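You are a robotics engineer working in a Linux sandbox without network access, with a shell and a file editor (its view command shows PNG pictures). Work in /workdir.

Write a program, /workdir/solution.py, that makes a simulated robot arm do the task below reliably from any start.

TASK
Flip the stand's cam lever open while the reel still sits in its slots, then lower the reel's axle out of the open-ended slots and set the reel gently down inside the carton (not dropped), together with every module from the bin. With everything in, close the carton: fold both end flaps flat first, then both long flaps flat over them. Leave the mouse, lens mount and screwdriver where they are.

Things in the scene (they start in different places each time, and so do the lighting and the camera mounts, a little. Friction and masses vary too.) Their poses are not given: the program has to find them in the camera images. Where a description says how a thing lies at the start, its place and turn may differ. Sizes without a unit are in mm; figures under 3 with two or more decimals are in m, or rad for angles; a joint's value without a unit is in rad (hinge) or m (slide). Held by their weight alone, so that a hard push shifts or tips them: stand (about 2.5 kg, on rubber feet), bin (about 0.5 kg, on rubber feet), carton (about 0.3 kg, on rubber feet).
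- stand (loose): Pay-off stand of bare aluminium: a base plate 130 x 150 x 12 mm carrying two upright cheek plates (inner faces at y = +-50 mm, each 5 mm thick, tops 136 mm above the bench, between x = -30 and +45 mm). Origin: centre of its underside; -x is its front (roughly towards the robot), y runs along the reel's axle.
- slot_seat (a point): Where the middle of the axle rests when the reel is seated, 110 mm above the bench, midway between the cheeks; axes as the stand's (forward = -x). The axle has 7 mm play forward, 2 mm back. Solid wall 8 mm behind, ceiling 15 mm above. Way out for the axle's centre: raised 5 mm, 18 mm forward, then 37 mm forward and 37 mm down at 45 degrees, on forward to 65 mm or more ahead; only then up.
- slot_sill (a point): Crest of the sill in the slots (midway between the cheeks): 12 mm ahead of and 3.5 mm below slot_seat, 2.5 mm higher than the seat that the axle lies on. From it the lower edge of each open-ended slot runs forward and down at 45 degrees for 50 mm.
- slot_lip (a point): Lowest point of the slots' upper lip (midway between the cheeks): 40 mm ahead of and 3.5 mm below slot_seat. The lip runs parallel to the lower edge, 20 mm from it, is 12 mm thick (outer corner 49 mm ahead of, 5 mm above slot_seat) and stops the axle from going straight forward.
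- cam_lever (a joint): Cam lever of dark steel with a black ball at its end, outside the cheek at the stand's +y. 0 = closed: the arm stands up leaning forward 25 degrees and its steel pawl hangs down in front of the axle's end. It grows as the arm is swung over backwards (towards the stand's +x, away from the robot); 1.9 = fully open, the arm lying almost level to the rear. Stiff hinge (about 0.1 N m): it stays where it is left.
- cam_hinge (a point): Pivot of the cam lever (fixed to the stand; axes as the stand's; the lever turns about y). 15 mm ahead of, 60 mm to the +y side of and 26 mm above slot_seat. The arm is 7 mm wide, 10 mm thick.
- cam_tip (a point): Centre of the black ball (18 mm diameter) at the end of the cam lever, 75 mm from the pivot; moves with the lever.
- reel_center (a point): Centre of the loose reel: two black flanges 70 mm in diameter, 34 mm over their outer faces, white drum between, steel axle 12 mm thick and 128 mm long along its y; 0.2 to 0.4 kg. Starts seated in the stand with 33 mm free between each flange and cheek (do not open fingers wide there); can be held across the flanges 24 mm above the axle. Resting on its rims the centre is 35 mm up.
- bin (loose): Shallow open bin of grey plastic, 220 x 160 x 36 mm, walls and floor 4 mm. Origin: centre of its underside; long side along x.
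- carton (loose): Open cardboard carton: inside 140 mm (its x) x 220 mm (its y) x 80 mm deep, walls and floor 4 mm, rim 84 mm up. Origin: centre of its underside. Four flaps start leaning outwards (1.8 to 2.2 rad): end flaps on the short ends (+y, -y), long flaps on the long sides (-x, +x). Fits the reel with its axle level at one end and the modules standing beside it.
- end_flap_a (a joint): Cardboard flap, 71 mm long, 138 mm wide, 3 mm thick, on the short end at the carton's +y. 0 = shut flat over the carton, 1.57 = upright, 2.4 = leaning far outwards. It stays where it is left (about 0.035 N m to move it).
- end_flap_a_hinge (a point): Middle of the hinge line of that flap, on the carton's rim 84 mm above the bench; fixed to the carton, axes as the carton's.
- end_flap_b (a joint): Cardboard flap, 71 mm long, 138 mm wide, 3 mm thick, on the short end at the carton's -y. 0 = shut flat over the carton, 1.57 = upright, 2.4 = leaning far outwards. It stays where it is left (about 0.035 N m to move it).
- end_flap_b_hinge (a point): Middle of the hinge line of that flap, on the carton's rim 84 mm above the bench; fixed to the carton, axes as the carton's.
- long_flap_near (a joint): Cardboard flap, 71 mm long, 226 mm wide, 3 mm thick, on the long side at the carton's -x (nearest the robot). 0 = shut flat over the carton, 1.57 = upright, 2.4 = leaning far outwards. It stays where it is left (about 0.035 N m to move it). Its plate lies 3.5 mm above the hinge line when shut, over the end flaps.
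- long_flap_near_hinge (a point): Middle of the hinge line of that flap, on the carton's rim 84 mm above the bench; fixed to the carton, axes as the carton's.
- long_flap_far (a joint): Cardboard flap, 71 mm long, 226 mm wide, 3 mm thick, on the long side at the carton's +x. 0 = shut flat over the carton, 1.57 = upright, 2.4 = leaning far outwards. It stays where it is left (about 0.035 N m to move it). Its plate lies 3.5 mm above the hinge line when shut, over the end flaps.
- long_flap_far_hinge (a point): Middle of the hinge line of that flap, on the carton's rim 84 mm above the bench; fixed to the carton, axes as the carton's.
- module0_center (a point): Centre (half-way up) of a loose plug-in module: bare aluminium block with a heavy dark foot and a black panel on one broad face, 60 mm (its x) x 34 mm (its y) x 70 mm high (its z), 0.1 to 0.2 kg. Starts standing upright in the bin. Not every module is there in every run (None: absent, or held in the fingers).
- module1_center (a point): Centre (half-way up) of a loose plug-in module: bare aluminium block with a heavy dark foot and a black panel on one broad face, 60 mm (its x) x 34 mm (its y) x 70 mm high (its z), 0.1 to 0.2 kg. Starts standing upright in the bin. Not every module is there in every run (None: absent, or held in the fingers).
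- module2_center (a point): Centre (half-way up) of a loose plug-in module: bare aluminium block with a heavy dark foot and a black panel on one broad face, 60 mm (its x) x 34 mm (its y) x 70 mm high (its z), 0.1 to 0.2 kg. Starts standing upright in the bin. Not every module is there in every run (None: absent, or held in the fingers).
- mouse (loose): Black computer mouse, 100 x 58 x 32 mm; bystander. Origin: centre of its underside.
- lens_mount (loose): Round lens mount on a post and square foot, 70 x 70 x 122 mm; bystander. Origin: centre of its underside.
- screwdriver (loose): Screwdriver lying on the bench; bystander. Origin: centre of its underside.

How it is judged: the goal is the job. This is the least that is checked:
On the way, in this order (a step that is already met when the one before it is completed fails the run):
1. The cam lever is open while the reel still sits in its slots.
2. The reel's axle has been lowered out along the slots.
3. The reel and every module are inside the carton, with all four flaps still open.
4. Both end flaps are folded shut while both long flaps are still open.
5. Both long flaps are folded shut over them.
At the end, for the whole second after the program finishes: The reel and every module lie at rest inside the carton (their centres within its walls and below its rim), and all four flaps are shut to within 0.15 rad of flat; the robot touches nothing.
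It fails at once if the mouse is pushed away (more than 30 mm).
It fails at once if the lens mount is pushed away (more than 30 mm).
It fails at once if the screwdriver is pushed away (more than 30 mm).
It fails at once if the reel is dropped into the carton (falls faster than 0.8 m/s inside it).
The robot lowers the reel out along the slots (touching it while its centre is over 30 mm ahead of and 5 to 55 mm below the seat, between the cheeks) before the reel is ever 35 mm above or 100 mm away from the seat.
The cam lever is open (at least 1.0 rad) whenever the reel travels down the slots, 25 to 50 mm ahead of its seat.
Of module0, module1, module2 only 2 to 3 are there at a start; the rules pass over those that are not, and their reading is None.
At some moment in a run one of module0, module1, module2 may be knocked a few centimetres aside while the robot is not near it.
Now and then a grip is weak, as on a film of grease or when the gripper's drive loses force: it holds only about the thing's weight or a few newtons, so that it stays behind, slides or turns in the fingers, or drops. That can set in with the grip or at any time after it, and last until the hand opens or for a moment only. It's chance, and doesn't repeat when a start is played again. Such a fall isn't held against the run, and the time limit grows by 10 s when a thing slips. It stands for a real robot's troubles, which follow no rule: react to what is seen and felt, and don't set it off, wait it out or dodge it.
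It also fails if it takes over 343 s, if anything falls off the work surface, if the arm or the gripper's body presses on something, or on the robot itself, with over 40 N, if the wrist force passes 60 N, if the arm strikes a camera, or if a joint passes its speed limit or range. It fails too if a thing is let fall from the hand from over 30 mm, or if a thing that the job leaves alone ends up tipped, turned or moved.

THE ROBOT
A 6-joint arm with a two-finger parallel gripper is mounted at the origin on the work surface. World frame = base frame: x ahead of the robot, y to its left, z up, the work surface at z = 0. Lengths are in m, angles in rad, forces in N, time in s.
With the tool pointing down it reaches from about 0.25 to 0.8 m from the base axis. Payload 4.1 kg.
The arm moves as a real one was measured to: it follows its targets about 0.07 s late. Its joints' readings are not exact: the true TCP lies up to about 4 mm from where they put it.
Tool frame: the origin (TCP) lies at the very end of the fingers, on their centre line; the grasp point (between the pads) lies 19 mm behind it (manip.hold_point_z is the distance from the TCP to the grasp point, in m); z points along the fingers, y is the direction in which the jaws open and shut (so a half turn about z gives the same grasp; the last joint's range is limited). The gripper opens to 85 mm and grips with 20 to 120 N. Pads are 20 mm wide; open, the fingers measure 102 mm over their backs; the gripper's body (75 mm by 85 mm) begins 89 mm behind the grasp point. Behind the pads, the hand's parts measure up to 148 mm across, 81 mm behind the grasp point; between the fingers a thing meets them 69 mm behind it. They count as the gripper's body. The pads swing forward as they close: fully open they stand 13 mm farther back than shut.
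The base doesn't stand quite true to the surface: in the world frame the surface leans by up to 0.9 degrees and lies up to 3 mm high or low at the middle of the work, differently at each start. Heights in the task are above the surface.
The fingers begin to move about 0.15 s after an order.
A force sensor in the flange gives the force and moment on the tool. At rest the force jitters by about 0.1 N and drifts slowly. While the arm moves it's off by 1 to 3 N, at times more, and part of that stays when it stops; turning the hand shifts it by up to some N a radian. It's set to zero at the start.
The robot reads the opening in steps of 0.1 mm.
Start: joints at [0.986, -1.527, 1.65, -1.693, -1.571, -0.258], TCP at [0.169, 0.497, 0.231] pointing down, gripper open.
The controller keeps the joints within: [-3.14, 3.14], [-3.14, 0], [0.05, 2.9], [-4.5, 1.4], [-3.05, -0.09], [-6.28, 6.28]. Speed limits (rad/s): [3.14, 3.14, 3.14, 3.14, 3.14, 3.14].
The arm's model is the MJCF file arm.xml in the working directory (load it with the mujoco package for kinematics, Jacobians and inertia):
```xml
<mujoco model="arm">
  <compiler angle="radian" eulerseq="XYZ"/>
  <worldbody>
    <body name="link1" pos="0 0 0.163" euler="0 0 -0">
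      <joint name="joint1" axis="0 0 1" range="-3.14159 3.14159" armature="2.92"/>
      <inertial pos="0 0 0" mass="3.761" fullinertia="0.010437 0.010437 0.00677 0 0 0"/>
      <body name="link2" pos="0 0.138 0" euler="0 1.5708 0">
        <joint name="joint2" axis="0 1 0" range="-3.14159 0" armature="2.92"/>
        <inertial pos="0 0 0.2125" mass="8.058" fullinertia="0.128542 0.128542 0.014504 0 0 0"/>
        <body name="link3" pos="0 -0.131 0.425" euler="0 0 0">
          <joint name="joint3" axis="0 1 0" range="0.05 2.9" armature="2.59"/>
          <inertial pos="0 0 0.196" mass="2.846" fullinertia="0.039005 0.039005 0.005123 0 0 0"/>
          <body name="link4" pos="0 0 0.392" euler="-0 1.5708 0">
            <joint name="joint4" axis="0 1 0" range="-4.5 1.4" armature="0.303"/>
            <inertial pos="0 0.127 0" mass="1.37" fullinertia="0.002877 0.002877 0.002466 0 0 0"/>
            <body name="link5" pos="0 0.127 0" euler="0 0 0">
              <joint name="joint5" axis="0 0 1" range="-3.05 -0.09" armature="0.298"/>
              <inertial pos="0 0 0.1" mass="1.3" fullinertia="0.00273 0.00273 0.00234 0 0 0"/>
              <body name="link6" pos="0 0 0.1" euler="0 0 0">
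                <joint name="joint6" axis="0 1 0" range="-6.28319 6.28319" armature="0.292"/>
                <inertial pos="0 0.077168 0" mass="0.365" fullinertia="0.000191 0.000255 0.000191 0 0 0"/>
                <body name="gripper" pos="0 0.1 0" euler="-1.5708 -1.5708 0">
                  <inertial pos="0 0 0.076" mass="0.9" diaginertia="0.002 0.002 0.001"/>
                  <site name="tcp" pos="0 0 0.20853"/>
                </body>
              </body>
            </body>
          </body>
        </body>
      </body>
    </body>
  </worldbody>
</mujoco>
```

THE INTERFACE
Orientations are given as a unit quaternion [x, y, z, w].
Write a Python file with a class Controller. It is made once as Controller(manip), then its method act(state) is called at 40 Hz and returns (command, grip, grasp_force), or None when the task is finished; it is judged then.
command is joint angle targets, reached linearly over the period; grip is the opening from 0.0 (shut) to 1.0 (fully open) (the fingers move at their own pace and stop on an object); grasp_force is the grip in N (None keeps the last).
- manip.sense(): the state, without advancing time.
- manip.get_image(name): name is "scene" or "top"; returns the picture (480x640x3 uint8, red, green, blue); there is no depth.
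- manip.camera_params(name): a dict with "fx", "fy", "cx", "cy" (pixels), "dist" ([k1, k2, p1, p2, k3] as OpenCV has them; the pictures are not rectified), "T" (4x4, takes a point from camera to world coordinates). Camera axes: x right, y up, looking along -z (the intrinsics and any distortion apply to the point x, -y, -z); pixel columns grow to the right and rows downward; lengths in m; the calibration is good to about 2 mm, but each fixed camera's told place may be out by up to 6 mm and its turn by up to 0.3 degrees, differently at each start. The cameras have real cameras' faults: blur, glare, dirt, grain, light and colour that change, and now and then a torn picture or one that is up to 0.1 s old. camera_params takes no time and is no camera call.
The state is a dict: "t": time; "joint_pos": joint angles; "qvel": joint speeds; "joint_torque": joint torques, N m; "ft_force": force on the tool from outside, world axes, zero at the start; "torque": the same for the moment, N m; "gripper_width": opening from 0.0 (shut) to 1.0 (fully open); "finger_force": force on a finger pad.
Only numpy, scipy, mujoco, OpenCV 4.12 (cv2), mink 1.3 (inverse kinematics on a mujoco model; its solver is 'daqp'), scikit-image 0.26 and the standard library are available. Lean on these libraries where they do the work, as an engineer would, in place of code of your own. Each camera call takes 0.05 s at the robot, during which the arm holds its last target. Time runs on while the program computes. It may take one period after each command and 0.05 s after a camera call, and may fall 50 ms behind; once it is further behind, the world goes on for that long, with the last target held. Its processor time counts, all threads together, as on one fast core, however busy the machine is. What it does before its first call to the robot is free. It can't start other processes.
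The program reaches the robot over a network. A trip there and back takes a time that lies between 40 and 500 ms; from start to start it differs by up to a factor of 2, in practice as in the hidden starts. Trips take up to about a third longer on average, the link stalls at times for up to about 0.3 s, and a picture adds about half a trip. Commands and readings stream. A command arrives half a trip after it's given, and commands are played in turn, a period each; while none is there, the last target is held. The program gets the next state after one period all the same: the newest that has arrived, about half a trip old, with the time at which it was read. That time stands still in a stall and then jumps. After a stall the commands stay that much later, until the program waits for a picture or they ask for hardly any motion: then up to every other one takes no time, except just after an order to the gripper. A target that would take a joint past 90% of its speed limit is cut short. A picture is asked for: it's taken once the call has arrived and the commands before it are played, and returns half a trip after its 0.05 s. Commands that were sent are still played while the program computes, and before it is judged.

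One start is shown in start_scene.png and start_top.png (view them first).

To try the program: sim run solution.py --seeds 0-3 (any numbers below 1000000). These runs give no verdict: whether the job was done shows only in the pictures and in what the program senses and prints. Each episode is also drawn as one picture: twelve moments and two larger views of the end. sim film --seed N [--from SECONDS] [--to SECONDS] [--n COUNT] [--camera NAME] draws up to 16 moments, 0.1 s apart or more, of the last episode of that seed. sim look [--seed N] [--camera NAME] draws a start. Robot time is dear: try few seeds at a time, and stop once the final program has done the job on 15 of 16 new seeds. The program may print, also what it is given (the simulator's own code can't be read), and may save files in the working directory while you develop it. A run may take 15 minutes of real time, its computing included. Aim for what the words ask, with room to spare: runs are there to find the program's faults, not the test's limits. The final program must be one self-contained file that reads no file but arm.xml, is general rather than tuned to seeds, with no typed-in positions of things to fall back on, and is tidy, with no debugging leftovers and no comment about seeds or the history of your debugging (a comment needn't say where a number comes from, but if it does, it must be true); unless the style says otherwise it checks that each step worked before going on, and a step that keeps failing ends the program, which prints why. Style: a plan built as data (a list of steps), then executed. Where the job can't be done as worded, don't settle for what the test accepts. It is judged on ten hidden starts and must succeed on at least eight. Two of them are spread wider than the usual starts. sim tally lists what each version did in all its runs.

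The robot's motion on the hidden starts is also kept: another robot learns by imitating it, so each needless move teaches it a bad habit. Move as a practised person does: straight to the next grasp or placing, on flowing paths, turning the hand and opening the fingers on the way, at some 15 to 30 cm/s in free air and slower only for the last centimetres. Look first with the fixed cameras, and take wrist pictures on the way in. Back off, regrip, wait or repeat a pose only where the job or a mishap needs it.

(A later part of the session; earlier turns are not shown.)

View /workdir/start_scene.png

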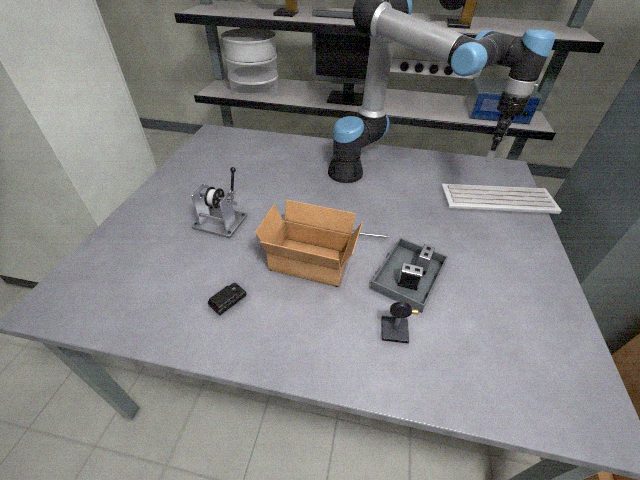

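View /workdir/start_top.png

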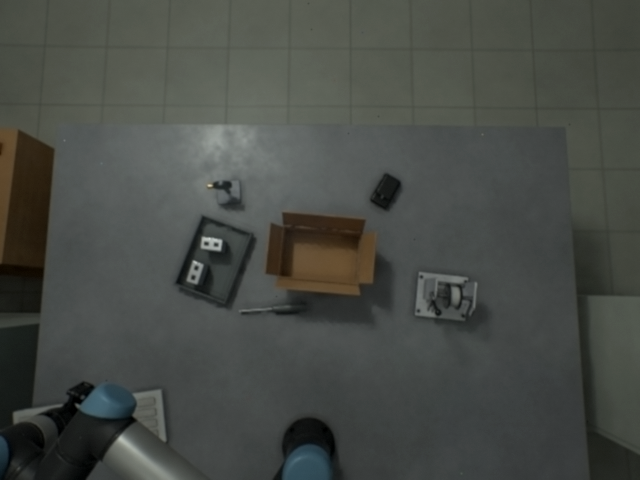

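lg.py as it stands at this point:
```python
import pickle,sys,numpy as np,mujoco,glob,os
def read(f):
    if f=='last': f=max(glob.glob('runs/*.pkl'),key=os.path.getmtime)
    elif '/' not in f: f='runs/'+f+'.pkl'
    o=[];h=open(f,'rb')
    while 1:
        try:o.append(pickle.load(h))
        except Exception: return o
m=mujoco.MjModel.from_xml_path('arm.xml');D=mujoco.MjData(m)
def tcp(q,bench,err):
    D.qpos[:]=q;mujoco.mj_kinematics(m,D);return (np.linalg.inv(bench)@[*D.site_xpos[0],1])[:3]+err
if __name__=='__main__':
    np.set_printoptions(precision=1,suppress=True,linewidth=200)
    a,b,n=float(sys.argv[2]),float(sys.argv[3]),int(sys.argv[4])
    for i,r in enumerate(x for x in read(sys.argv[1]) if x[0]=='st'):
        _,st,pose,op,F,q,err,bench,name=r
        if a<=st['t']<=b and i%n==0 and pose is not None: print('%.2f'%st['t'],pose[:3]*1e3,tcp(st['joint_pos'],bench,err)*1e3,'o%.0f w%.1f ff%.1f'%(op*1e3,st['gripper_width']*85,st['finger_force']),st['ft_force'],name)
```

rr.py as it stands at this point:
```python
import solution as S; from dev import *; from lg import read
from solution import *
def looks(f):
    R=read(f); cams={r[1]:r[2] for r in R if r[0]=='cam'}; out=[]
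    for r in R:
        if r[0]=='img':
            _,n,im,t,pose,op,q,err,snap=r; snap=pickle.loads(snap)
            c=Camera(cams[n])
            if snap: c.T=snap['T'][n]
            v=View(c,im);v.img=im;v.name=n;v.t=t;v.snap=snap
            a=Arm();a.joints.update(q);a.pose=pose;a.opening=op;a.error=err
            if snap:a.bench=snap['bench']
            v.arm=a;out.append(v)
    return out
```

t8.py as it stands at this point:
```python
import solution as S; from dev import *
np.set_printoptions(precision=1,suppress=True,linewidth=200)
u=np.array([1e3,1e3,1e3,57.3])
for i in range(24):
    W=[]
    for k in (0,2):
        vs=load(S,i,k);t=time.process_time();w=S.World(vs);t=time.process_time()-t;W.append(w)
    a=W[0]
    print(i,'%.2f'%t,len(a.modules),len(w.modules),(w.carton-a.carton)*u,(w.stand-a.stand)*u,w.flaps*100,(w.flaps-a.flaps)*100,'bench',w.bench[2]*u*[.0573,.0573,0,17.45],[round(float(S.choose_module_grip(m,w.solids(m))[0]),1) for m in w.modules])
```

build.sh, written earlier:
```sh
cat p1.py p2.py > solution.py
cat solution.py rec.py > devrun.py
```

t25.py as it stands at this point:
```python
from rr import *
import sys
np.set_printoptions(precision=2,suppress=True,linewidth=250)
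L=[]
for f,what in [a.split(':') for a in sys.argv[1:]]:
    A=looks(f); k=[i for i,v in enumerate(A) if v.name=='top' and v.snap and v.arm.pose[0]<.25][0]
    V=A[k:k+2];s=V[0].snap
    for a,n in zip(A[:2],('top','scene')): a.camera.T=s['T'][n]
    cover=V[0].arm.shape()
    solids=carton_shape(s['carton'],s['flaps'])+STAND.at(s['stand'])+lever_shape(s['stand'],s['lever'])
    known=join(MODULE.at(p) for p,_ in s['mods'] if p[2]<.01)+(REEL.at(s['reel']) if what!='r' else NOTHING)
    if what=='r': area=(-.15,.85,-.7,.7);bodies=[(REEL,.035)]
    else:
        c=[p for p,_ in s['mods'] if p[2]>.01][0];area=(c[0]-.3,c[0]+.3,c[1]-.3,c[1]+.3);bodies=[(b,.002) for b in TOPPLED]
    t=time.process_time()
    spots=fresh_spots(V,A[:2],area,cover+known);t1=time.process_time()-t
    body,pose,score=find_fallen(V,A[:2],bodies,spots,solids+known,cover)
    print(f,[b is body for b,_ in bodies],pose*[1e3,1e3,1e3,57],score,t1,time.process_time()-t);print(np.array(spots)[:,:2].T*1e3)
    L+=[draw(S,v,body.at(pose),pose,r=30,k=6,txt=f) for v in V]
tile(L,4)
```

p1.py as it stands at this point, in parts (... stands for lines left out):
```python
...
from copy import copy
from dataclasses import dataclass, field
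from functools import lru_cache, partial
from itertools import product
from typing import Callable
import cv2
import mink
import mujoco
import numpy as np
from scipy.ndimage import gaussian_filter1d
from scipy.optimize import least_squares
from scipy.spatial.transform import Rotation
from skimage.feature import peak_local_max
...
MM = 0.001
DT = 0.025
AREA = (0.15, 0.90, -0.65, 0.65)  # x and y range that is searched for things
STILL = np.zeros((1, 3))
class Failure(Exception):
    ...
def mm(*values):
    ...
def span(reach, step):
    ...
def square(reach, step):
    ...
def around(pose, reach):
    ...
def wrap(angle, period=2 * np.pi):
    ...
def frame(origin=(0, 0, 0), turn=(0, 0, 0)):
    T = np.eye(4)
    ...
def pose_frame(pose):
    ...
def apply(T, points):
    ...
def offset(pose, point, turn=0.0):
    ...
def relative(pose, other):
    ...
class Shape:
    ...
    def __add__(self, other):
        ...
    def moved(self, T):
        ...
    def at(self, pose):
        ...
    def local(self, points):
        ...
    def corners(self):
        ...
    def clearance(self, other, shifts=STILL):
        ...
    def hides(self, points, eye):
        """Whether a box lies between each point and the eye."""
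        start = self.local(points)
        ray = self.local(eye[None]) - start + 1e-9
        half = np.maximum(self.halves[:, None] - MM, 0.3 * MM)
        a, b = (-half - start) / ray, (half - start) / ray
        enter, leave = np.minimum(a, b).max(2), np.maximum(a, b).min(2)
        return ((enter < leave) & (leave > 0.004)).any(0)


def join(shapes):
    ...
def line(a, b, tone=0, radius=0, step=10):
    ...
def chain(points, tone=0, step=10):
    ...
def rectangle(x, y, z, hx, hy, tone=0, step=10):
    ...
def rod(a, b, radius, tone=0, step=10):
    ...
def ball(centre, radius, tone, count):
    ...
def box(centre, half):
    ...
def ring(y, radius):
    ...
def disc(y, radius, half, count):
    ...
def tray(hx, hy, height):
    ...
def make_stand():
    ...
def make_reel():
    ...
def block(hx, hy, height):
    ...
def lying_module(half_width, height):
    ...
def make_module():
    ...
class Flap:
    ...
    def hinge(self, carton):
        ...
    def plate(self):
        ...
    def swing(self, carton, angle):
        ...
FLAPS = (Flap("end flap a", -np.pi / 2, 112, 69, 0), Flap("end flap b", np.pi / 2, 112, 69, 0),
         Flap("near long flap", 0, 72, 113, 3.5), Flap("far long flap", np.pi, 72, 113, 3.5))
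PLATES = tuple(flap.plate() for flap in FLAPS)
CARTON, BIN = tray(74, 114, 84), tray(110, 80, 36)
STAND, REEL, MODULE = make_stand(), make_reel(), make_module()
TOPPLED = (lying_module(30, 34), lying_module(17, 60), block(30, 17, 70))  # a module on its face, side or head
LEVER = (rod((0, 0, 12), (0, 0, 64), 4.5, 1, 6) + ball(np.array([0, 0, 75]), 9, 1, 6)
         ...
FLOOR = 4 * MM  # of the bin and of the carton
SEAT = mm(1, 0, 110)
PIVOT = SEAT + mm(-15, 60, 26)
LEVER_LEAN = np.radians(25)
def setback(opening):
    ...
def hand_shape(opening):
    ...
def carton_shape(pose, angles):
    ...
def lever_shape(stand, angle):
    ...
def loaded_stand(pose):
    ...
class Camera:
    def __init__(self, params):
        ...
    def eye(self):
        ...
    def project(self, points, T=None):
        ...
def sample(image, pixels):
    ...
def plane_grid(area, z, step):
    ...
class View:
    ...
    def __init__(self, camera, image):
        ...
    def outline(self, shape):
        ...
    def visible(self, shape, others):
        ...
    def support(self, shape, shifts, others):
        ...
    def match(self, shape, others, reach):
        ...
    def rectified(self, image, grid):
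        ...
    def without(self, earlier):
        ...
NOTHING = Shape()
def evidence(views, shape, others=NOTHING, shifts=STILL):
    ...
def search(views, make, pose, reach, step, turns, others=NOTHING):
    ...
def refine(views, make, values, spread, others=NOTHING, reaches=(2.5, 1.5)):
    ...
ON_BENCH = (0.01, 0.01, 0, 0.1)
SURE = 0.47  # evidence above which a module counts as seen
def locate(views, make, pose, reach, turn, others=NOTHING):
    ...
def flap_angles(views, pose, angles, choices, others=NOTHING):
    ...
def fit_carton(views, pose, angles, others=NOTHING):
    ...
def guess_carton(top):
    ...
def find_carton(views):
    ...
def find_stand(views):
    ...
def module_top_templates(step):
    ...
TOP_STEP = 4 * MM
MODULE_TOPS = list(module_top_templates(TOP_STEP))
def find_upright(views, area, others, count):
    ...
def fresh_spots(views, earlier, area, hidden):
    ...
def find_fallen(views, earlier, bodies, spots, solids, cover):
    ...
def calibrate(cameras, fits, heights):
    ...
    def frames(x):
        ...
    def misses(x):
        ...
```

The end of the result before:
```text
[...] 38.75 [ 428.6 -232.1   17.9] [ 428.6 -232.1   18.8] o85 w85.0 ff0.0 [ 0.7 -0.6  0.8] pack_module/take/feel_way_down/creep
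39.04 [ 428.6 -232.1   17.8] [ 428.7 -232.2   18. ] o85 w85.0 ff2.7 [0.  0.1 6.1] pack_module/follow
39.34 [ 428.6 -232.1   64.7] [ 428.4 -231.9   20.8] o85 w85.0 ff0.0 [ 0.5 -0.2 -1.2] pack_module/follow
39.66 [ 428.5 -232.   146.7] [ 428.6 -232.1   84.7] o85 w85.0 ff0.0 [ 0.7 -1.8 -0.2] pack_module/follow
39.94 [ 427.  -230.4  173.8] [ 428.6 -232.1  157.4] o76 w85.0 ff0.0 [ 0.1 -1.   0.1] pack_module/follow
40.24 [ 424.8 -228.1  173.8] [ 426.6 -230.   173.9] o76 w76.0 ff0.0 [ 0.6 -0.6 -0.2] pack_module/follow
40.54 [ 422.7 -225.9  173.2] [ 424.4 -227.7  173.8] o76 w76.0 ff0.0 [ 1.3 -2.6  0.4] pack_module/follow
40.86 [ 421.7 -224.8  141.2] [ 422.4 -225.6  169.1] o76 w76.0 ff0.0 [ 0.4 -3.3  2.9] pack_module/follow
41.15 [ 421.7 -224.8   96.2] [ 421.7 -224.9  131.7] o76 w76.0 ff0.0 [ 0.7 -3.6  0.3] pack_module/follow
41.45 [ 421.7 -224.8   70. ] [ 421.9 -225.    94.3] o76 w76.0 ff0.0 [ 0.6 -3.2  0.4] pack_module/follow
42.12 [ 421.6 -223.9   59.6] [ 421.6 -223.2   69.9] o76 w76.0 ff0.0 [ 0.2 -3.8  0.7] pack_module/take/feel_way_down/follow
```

```bash
cd /workdir && export OMP_NUM_THREADS=1 OPENBLAS_NUM_THREADS=1 && sed -i 's/bodies=\[(REEL,.035)\]/bodies=[(REEL,.035),(REEL.moved(frame(turn=(.553,0,0))),.0387)]/' t25.py && python t25.py 2090861618:r 2000432093:m; python lg.py 2000432093 41.9 43 2; sim film --seed 15 --from 38.9 --to 42.4 --n 4 --camera top
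```

View /workdir/pics/z.png

```text
2090861618 [False, True] [ 418.28 -283.74   38.7   -68.06] 0.2468548877987345 1.1113163689999999 5.8615354360000005
[[ 414.  186.  198.   -6.  168.  414. -144.  204.    0.  -66.]
 [-286. -340. -262. -160.  -46. -286. -400.  -10.  110.  -82.]]
2000432093 [True, False, False] [ 429.05 -232.34    2.    135.03] 0.7164687656481402 0.29836942300000047 3.720137835000001
[[ 411.18  543.18  201.18  183.18  567.18  417.18  441.18]
 [-212.69  -44.69 -404.69 -308.69  -74.69 -422.69 -188.69]]
41.98 [ 421.6 -223.2   69.7] [ 421.6 -223.2   70. ] o76 w76.0 ff0.0 [ 0.6 -3.3  0.6] pack_module/take/feel_way_down/follow
42.02 [ 421.6 -223.3   68.4] [ 421.6 -223.2   70. ] o76 w76.0 ff0.0 [ 0.6 -3.6  0.4] pack_module/take/feel_way_down/follow
42.08 [ 421.6 -223.5   65.1] [ 421.6 -223.2   70. ] o76 w76.0 ff0.0 [ 0.6 -3.4  0.7] pack_module/take/feel_way_down/follow
42.12 [ 421.6 -223.9   59.6] [ 421.6 -223.2   69.9] o76 w76.0 ff0.0 [ 0.2 -3.8  0.7] pack_module/take/feel_way_down/follow
42.17 [ 421.6 -224.3   53.3] [ 421.6 -223.2   69.8] o76 w76.0 ff0.0 [ 0.3 -3.   0.5] pack_module/take/feel_way_down/follow
42.22 [ 421.7 -224.6   48.4] [ 421.6 -223.3   69.2] o76 w76.0 ff0.0 [ 0.3 -3.6  1.5] pack_module/take/feel_way_down/follow
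42.27 [ 421.7 -224.7   45.2] [ 421.7 -223.6   66.9] o76 w76.0 ff0.0 [-0.4 -4.2  1.4] pack_module/take/feel_way_down/follow
42.33 [ 421.7 -224.8   42.7] [ 421.9 -224.    61.9] o76 w76.0 ff2.4 [-0.1 -2.9  4.9] pack_module/take/feel_way_down/follow
picture: /workdir/pics/part_2_15.png
```

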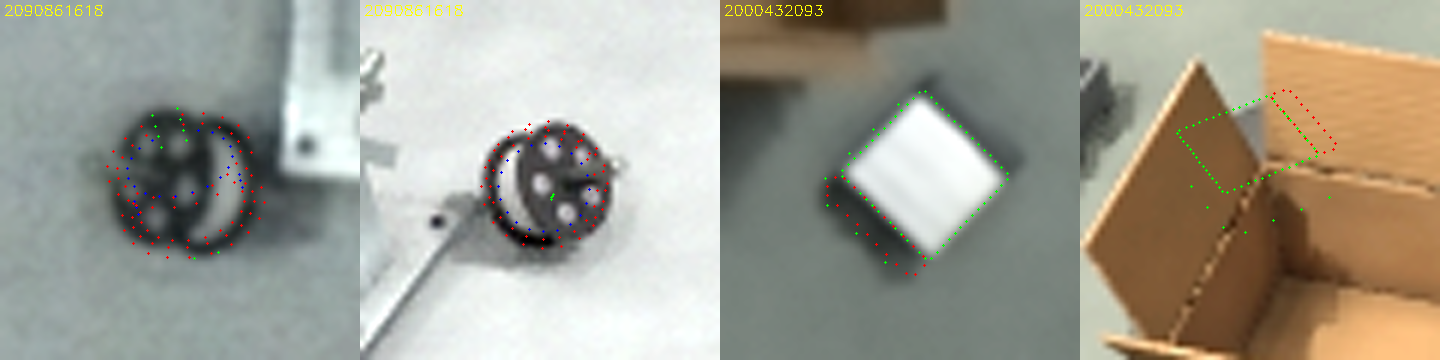

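View /workdir/pics/part_2_15.png

```bash
cd /workdir && export OMP_NUM_THREADS=1 OPENBLAS_NUM_THREADS=1 && cat > t27.py <<'E'
from rr import *
np.set_printoptions(precision=1,suppress=True,linewidth=250)
A=looks('2000432093');u=[1e3,1e3,1e3,57.3]
for v in A: print(v.name,v.t,None if v.arm.pose is None else v.arm.pose*u, v.snap and [p*u for p,_ in v.snap['mods']])
s=A[-1].snap;print(s['carton']*u,s['flaps'])
cs=carton_shape(s['carton'],s['flaps'])
for r in read('2000432093'):
    if r[0]=='st' and (abs(r[1]['t']-39)<.02 or abs(r[1]['t']-42.3)<.03): print(r[2]*u,hand_at(r[2],r[3]).clearance(cs)*1e3)
tile([draw(S,v,hand_at(v.arm.pose,v.arm.opening)+TOPPLED[0].at(s['mods'][1][0]),v.arm.pose,r=60,k=6) for v in A[-2:]],2)
E
python t27.py
```

View /workdir/pics/z.png

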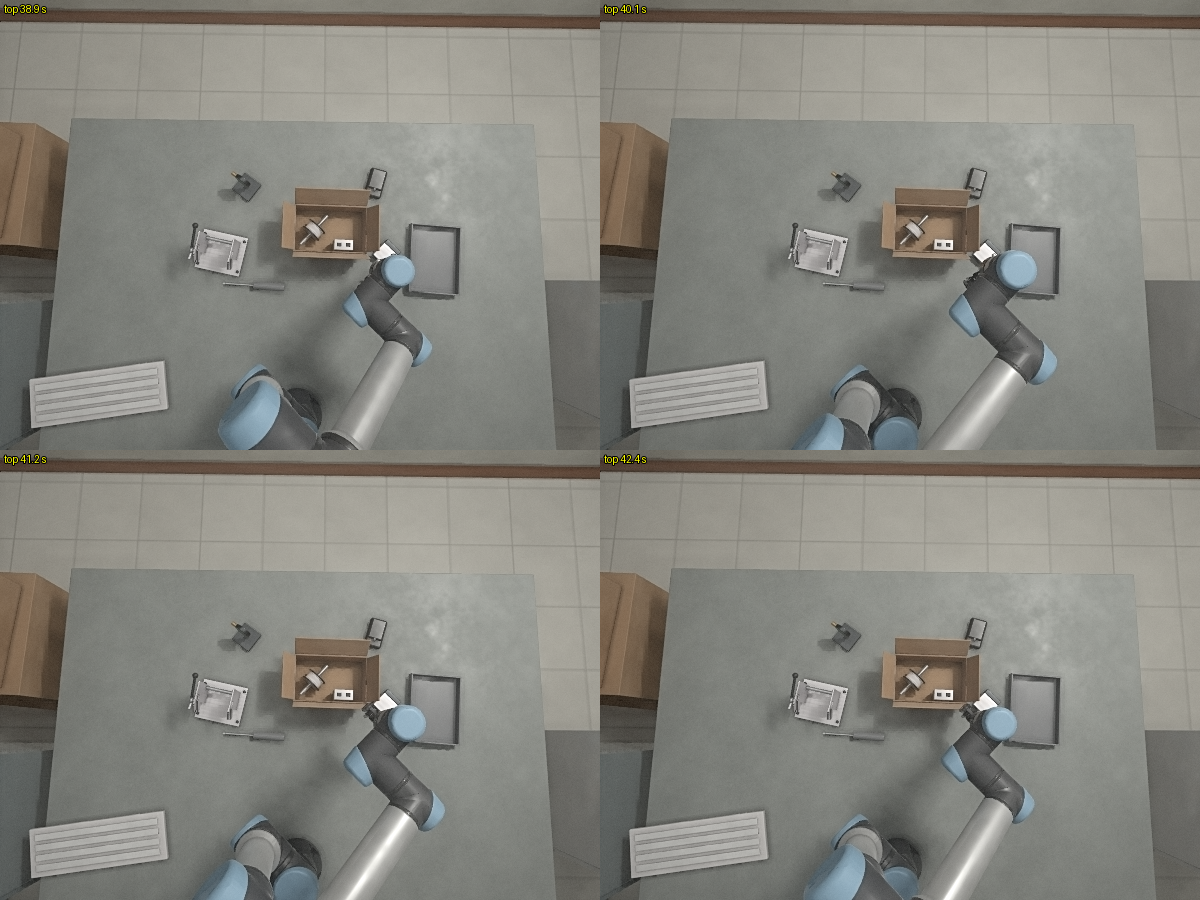

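```text
top 0.0083 None None
scene 0.0083 None None
top 5.4 [495.8 258.  173.  -12. ] [array([ 511. , -439.1,    4. ,  164.5]), array([ 423. , -424.5,    4. ,  101.6])]
scene 5.4 [495.8 258.  173.  -12. ] [array([ 511. , -439.1,    4. ,  164.5]), array([ 423. , -424.5,    4. ,  101.6])]
scene 17.6167 [ 423.  -424.5  104.    11.6] [array([ 511. , -439.1,    4. ,  164.5]), array([ 423. , -424.5,    4. ,  101.6])]
top 21.875 [ 220.  -302.6  220.     6.2] [array([ 511. , -439.1,    4. ,  164.5]), array([ 453.2, -338.7,  202.5,    6.2])]
scene 21.875 [ 220.  -302.6  220.     6.2] [array([ 511. , -439.1,    4. ,  164.5]), array([ 453.2, -338.7,  202.5,    6.2])]
scene 26.1083 [ 511.  -439.1  104.    74.5] [array([ 511. , -439.1,    4. ,  164.5]), array([ 428.6, -232.1,    2. ,  133.4])]
scene 34.45 [ 428.6 -232.1   70.    43.4] [array([ 524.4, -135.1,    4. ,   88.8]), array([ 428.6, -232.1,    2. ,  133.4])]
scene 41.575 [ 421.7 -224.8   70.   -46.6] [array([ 524.4, -135.1,    4. ,   88.8]), array([ 428.6, -232.1,    2. ,  133.4])]
[569.3 -92.1   0.   -1.2] [2.1 1.9 1.8 2.2]
[ 428.6 -232.1   17.2   43.4] [22.1]
[ 421.7 -224.8   43.9  -46.6] [-11.5]
[ 421.7 -224.8   42.7  -46.6] [-11.2]
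```

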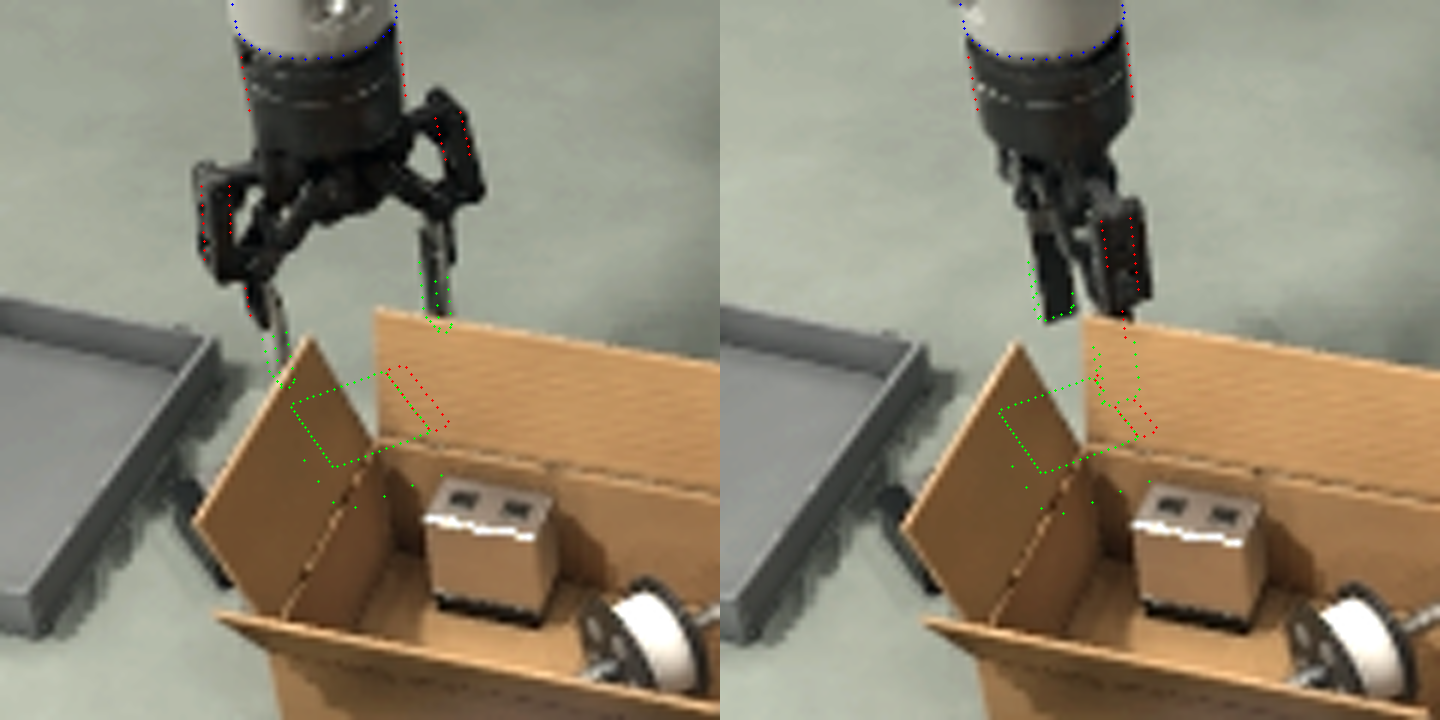

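```bash
cd /workdir && export OMP_NUM_THREADS=1 OPENBLAS_NUM_THREADS=1 && cat > t28.py <<'E'
from rr import *
np.set_printoptions(precision=3,suppress=True,linewidth=250)
for r in read('2000432093'):
    if r[0]=='st' and 38.75<r[1]['t']<39.2: print(r[1]['t'],r[1]['ft_force'],r[1]['torque'])
A=looks('2090861618'); k=[i for i,v in enumerate(A) if v.name=='top' and v.snap and v.arm.pose[0]<.25][0]
V=A[k:k+2];s=V[0].snap
for a,n in zip(A[:2],('top','scene')): a.camera.T=s['T'][n]
T=REEL.moved(frame(turn=(.553,0,0)));st=STAND.at(s['stand'])
news=[v.without(o) for v,o in zip(V,A[:2])]
for yaw in span(np.pi,.21):
    p,sc=search(V,T.at,np.array([.416,-.285,.0387,yaw]),.02,.002,[0],st)
    print(p,round(sc,2),evidence(news,T.at(p),st),T.at(p).clearance(st))
p,_=locate(V,T.at,np.array([.416,-.285,.0387,0]),.02,.3,st);print(p,_)
tile([draw(S,v,T.at(p),p,r=25,k=12) for v in V],2)
E
python t28.py
```

View /workdir/pics/z.png

```text
38.775 [ 0.698 -0.854  0.796] [ 0.     0.007 -0.017]
38.8 [ 0.756 -0.789  0.973] [ 0.005  0.006 -0.025]
38.825 [ 0.388 -0.547  0.693] [ 0.004  0.007 -0.028]
38.8417 [ 0.918 -0.319  0.987] [-0.008  0.005 -0.019]
38.8667 [ 1.083 -0.602  0.584] [-0.008  0.01  -0.018]
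38.9 [ 0.597 -0.369  0.72 ] [-0.004  0.008 -0.03 ]
38.925 [ 0.529 -0.652  0.573] [-0.007  0.002 -0.017]
38.95 [-0.4   -0.187  3.044] [ 0.09   0.142 -0.028]
38.9667 [-0.172  0.144  3.745] [ 0.06   0.139 -0.032]
39.0083 [-0.674  0.107  5.043] [ 0.058  0.172 -0.041]
39.0333 [-0.396  0.118  5.905] [ 0.062  0.185 -0.036]
39.0417 [0.002 0.075 6.101] [ 0.061  0.169 -0.041]
39.075 [-0.695  0.173  7.602] [ 0.074  0.214 -0.018]
39.1083 [-0.449  0.64   8.807] [ 0.069  0.213 -0.032]
39.1333 [-0.976  0.783  9.644] [ 0.067  0.229 -0.028]
39.1583 [-1.145  1.279 10.253] [ 0.076  0.237 -0.04 ]
39.1833 [-1.297  0.788 11.004] [ 0.074  0.234 -0.033]
[ 0.416 -0.299  0.039 -3.15 ] 0.13 [0.099] [0.008]
[ 0.42  -0.299  0.039 -2.94 ] 0.2 [0.205] [0.001]
[ 0.42  -0.301  0.039 -2.73 ] 0.12 [0.137] [0.003]
[ 0.424 -0.293  0.039 -2.52 ] 0.14 [0.159] [0.007]
[ 0.426 -0.295  0.039 -2.31 ] 0.14 [0.139] [0.007]
[ 0.432 -0.293  0.039 -2.1  ] 0.13 [0.091] [0.017]
[ 0.436 -0.305  0.039 -1.89 ] 0.12 [0.105] [0.008]
[ 0.42  -0.285  0.039 -1.68 ] 0.11 [0.114] [0.02]
[ 0.418 -0.281  0.039 -1.47 ] 0.13 [0.131] [0.024]
[ 0.418 -0.281  0.039 -1.26 ] 0.22 [0.229] [0.023]
[ 0.42  -0.283  0.039 -1.05 ] 0.23 [0.239] [0.016]
[ 0.42  -0.285  0.039 -0.84 ] 0.21 [0.205] [0.014]
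[ 0.42  -0.283  0.039 -0.63 ] 0.23 [0.22] [0.019]
[ 0.422 -0.285  0.039 -0.42 ] 0.22 [0.212] [0.016]
[ 0.422 -0.283  0.039 -0.21 ] 0.22 [0.207] [0.006]
[ 0.416 -0.285  0.039  0.   ] 0.25 [0.246] [0.]
[ 0.418 -0.285  0.039  0.21 ] 0.22 [0.213] [-0.005]
[ 0.418 -0.283  0.039  0.42 ] 0.22 [0.208] [0.001]
[ 0.42  -0.285  0.039  0.63 ] 0.17 [0.171] [0.005]
[ 0.424 -0.285  0.039  0.84 ] 0.1 [0.106] [0.014]
[ 0.418 -0.285  0.039  1.05 ] 0.08 [0.073] [0.023]
[ 0.42  -0.285  0.039  1.26 ] 0.1 [0.09] [0.016]
[ 0.418 -0.281  0.039  1.47 ] 0.06 [0.045] [0.024]
[ 0.416 -0.281  0.039  1.68 ] 0.1 [0.104] [0.019]
[ 0.416 -0.285  0.039  1.89 ] 0.12 [0.115] [0.018]
[ 0.416 -0.285  0.039  2.1  ] 0.13 [0.123] [0.022]
[ 0.414 -0.285  0.039  2.31 ] 0.09 [0.085] [0.022]
[ 0.416 -0.285  0.039  2.52 ] 0.07 [0.056] [0.023]
[ 0.416 -0.285  0.039  2.73 ] 0.09 [0.093] [0.018]
[ 0.418 -0.287  0.039  2.94 ] 0.1 [0.112] [0.017]
[ 0.416 -0.299  0.039  3.15 ] 0.15 [0.122] [0.008]
[ 0.418 -0.283  0.039 -0.022] 0.23180863116576564
```

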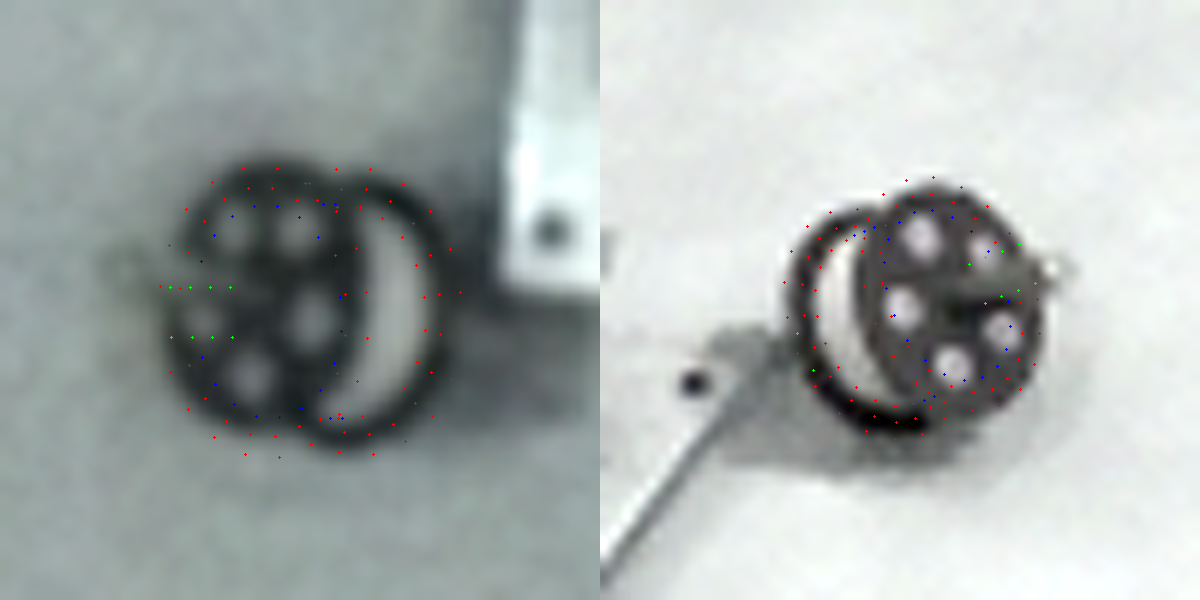

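```bash
cd /workdir && export OMP_NUM_THREADS=1 OPENBLAS_NUM_THREADS=1 && sed -i 's/leave > 0.004/leave > 0.001/' p1.py && sh build.sh && python t28.py | tail -32 | awk '$6>0.2 || NR==32'; sed -i 's/^models=.*/models=dict(r=REEL,a=mk(28,-1,rr=2.5,R=33),b=mk(27,-1,rr=2.5,R=32.5))/' t24.py; python t24.py; python t8.py
```

View /workdir/pics/z.png

```text
[ 0.416 -0.299  0.039 -3.15 ] 0.13 [0.104] [0.008]
[ 0.42  -0.299  0.039 -2.94 ] 0.23 [0.232] [0.001]
[ 0.404 -0.305  0.039 -2.73 ] 0.13 [0.139] [0.003]
[ 0.422 -0.293  0.039 -2.52 ] 0.16 [0.171] [0.007]
[ 0.418 -0.283  0.039 -2.31 ] 0.17 [0.179] [0.015]
[ 0.42  -0.285  0.039 -2.1  ] 0.19 [0.198] [0.025]
[ 0.42  -0.285  0.039 -1.89 ] 0.27 [0.274] [0.021]
[ 0.422 -0.285  0.039 -1.68 ] 0.27 [0.274] [0.02]
[ 0.42  -0.283  0.039 -1.47 ] 0.26 [0.26] [0.021]
[ 0.418 -0.281  0.039 -1.26 ] 0.36 [0.364] [0.023]
[ 0.42  -0.283  0.039 -1.05 ] 0.36 [0.364] [0.016]
[ 0.42  -0.283  0.039 -0.84 ] 0.32 [0.314] [0.016]
[ 0.42  -0.283  0.039 -0.63 ] 0.34 [0.326] [0.019]
[ 0.418 -0.279  0.039 -0.42 ] 0.36 [0.343] [0.022]
[ 0.42  -0.281  0.039 -0.21 ] 0.49 [0.48] [0.008]
[ 0.42  -0.281  0.039  0.   ] 0.44 [0.428] [-0.002]
[ 0.418 -0.283  0.039  0.21 ] 0.33 [0.325] [-0.003]
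[ 0.418 -0.283  0.039  0.42 ] 0.29 [0.283] [0.001]
[ 0.42  -0.285  0.039  0.63 ] 0.22 [0.225] [0.005]
[ 0.416 -0.281  0.039  0.84 ] 0.17 [0.144] [0.017]
[ 0.418 -0.285  0.039  1.05 ] 0.17 [0.163] [0.023]
[ 0.42  -0.285  0.039  1.26 ] 0.19 [0.167] [0.016]
[ 0.418 -0.283  0.039  1.47 ] 0.15 [0.136] [0.022]
[ 0.418 -0.283  0.039  1.68 ] 0.2 [0.214] [0.018]
[ 0.416 -0.285  0.039  1.89 ] 0.13 [0.128] [0.018]
[ 0.416 -0.285  0.039  2.1  ] 0.14 [0.13] [0.022]
[ 0.414 -0.285  0.039  2.31 ] 0.11 [0.104] [0.022]
[ 0.416 -0.285  0.039  2.52 ] 0.09 [0.081] [0.023]
[ 0.42  -0.281  0.039  2.73 ] 0.11 [0.131] [0.022]
[ 0.418 -0.287  0.039  2.94 ] 0.13 [0.139] [0.017]
[ 0.416 -0.299  0.039  3.15 ] 0.15 [0.126] [0.008]
[ 0.419 -0.282  0.039 -0.17 ] 0.47035635808495657
['r', 'a', 'b']
155581953 4 0.00 [0.48 0.49 0.49] [1.5 1.5 1.5]
155592160 4 0.00 [0.39 0.44 0.42] [-1.5 -1.5 -1.5]
155581937 5 0.00 [0.39 0.4  0.4 ] [0. 0. 0.]
155617544 6 0.00 [0.47 0.49 0.48] [-1.5 -1.5 -1.5]
236554019 4 0.00 [0.36 0.33 0.35] [1.5 1.5 1.5]
230388660 4 0.00 [0.41 0.39 0.41] [0. 0. 0.]
271329393 5 0.00 [0.44 0.38 0.44] [3.  3.  1.5]
834116270 2 0.00 [0.36 0.33 0.36] [1.5 1.5 1.5]
834116270 7 0.51 [-0.02 -0.03 -0.02] [4.5 4.5 4.5]
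833347166 2 0.00 [0.47 0.43 0.46] [1.5 1.5 1.5]
833032284 2 0.00 [0.4  0.37 0.4 ] [3. 3. 3.]
834346048 2 0.00 [0.39 0.41 0.4 ] [0. 0. 0.]
834346048 7 0.59 [0.03 0.06 0.04] [-9. -9. -9.]
952129148 2 0.00 [0.5  0.48 0.51] [-1.5 -1.5 -1.5]
959695729 2 0.00 [0.5  0.47 0.51] [3. 3. 3.]
980921040 2 0.00 [0.52 0.5  0.52] [3.  3.  1.5]
963567397 2 0.00 [0.39 0.39 0.4 ] [-1.5 -1.5 -1.5]
1139524703 2 0.00 [0.5  0.48 0.51] [-1.5 -1.5 -1.5]
1139585660 2 0.00 [0.5  0.47 0.5 ] [3. 3. 3.]
1139585660 5 0.75 [-0.02 -0.   -0.01] [12. 12. 12.]
1286740248 2 0.00 [0.52 0.5  0.52] [3.  3.  1.5]
1286740248 5 0.62 [-0.03 -0.02 -0.03] [-3.  -1.5 -3. ]
1287125116 2 0.00 [0.49 0.5  0.51] [1.5 1.5 1.5]
1403120577 2 0.00 [0.4  0.41 0.42] [0. 0. 0.]
1403120577 4 0.32 [-0.05 -0.04 -0.05] [-6. -6. -6.]
1436418411 2 0.00 [0.45 0.38 0.45] [3. 3. 3.]
1436418411 4 0.26 [0.47 0.44 0.47] [1.5 1.5 1.5]
1436418411 6 0.00 [0.44 0.39 0.45] [3. 3. 3.]
0 1.20 3 3 [ 0.   0.1  0.  -0. ] [-0.1  0.   0.   0. ] [217.8 203.9 197.7 216.4] [-0.2  0.2  0.  -0.2] bench [ 0.   0.1  0.  -1. ] [20.0, 20.0, 20.0]
1 1.46 3 3 [ 0.1 -0.   0.  -0. ] [ 0.  -0.2  0.  -0.2] [214.2 192.9 202.8 186.9] [-0.  -0.2  0.1 -0.2] bench [0.  0.4 0.  1.2] [20.0, 20.0, 20.0]
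2 1.56 2 2 [ 2.1  0.3  0.  -0. ] [-0.  -0.1  0.   0. ] [207.4 195.6 206.1 192.4] [-0.  -0.3  3.9  0.2] bench [ 0.1  0.7  0.  -0.7] [20.0, 20.0]
3 1.29 2 2 [ 0. -0.  0. -0.] [ 0. -0.  0. -0.] [194.9 213.5 217.6 184.9] [ 0.1 -0.   0.1  0.1] bench [ 0. -0.  0. -1.] [20.0, 20.0]
4 1.59 3 3 [-0.1  0.   0.  -0. ] [-0.  0.  0.  0.] [198.2 188.6 187.4 222.5] [-0.3  0.1 -0.1  0.1] bench [-0.   0.1  0.   1. ] [20.0, 20.0, 20.0]
5 1.20 3 3 [ 0.5 -0.   0.   0.1] [-0. -0.  0.  0.] [211.  203.  199.  192.6] [ 0.3  0.   0.8 -0.8] bench [-0.1  0.5  0.   0.9] [20.0, 20.0, 20.0]
6 1.25 2 2 [ 0. -0.  0. -0.] [-0.  0.  0. -0.] [207.1 211.2 186.4 205. ] [ 0.  -0.  -0.1 -0.1] bench [ 0.   0.2  0.  -0. ] [20.0, 20.0]
7 1.27 3 3 [ 0.3 -0.   0.  -0. ] [0.1 0.  0.  0. ] [218.  217.2 181.9 194.4] [-0.  -0.7  0.6 -0.3] bench [-0.   0.   0.   0.1] [20.0, 20.0, 20.0]
8 1.29 2 2 [ 0. -0.  0.  0.] [ 0.   0.1  0.  -0. ] [214.  191.4 196.5 195.8] [ 0.2 -0.   0.1 -0. ] bench [ 0.  -0.1  0.  -1.2] [20.0, 20.0]
9 1.18 2 2 [-0.2 -0.   0.  -0. ] [ 0.2  0.2  0.  -0.1] [215.8 212.8 186.9 193. ] [ 0.2  0.  -1.1  0.1] bench [-0.2  0.1  0.   2.2] [20.0, 20.0]
10 1.46 2 2 [-0.   0.1  0.  -0. ] [0.  0.1 0.  0. ] [219.9 207.  193.2 184.7] [ 0.1 -0.  -0.1 -0. ] bench [ 0.1 -0.1  0.  -1.4] [16.9, 20.0]
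11 1.37 2 2 [-0.3 -0.1  0.  -0. ] [ 0. -0.  0. -0.] [195.7 207.7 192.6 210.1] [ 0.  -0.2 -0.5  0.3] bench [-0.   0.3  0.   0.3] [20.0, 20.0]
12 1.20 3 3 [-0.  0.  0.  0.] [ 0. -0.  0. -0.] [211.3 202.2 214.7 202.3] [-0.1 -0.  -0.3  0. ] bench [ 0.1 -0.4  0.  -1.5] [20.0, 20.0, 20.0]
13 1.17 3 3 [ 0.1 -0.1  0.   0. ] [ 0.  -0.   0.   0.1] [208.2 213.6 203.7 221.7] [ 0.2 -0.3 -0.1 -0.1] bench [-0.1  0.1  0.   1.2] [20.0, 18.0, 20.0]
14 1.22 2 2 [-0.  -0.2  0.  -0. ] [-0.1 -0.   0.  -0. ] [206.9 190.7 185.7 213.9] [ 0.1 -0.2  0.  -0.1] bench [ 0.   0.4  0.  -0.6] [20.0, 20.0]
15 1.16 3 3 [ 0.5 -0.4  0.  -0.2] [-0.3 -0.2  0.  -0.2] [209.2 205.9 217.9 220.9] [ 0.3 -0.2  1.1 -0.4] bench [-0.1 -0.2  0.   0.3] [20.0, 20.0, 20.0]
16 1.16 2 2 [ 0.1 -0.   0.   0.1] [ 0.  0.  0. -0.] [209.  180.7 219.5 199.6] [ 0.1 -0.1 -2.2 -0.1] bench [-0.  -0.1  0.  -1. ] [20.0, 20.0]
17 1.21 3 3 [0.1 0.  0.  0. ] [0.1 0.  0.  0. ] [191.7 191.5 194.7 206.4] [-0.   0.2  0.1 -0.1] bench [ 0.1  0.5  0.  -2. ] [20.0, 20.0, 20.0]
18 1.18 2 2 [ 0. -0.  0. -0.] [ 0.1  0.1  0.  -0. ] [209.4 212.3 190.3 189.3] [-0.2 -0.1  0.2  0.1] bench [ 0.1 -0.1  0.  -0.8] [20.0, 20.0]
19 1.22 2 2 [ 0.   0.1  0.  -0. ] [0. 0. 0. 0.] [183.2 197.6 181.5 185. ] [-0.2  0.2 -0.   0.2] bench [-0.1  0.1  0.   1.8] [20.0, 20.0]
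20 1.53 2 2 [-0.2 -0.   0.   0. ] [-0.  0.  0. -0.] [209.5 207.7 184.2 221.6] [-0.   0.2 -0.2  0.2] bench [ 0.1 -0.5  0.  -0.9] [20.0, 20.0]
21 1.27 2 2 [ 0. -0.  0.  0.] [-0.  -0.1  0.  -0. ] [217.1 194.3 207.2 183.2] [-0.3  0.2 -0.   0. ] bench [0.  0.1 0.  0.5] [20.0, 20.0]
22 1.24 3 3 [ 0.4  0.   0.  -0. ] [-0.  -0.   0.   0.1] [208.2 221.9 205.5 205.6] [-0.3  0.   0.6 -0.1] bench [-0.1 -0.   0.   0.5] [20.0, 20.0, 20.0]
23 1.24 3 3 [0.  0.1 0.  0. ] [-0.  -0.   0.   0.1] [216.2 213.7 214.8 197.8] [-0.2  0.2  0.  -0.1] bench [-0.  -0.1  0.   0.4] [11.6, 19.5, 20.0]
```

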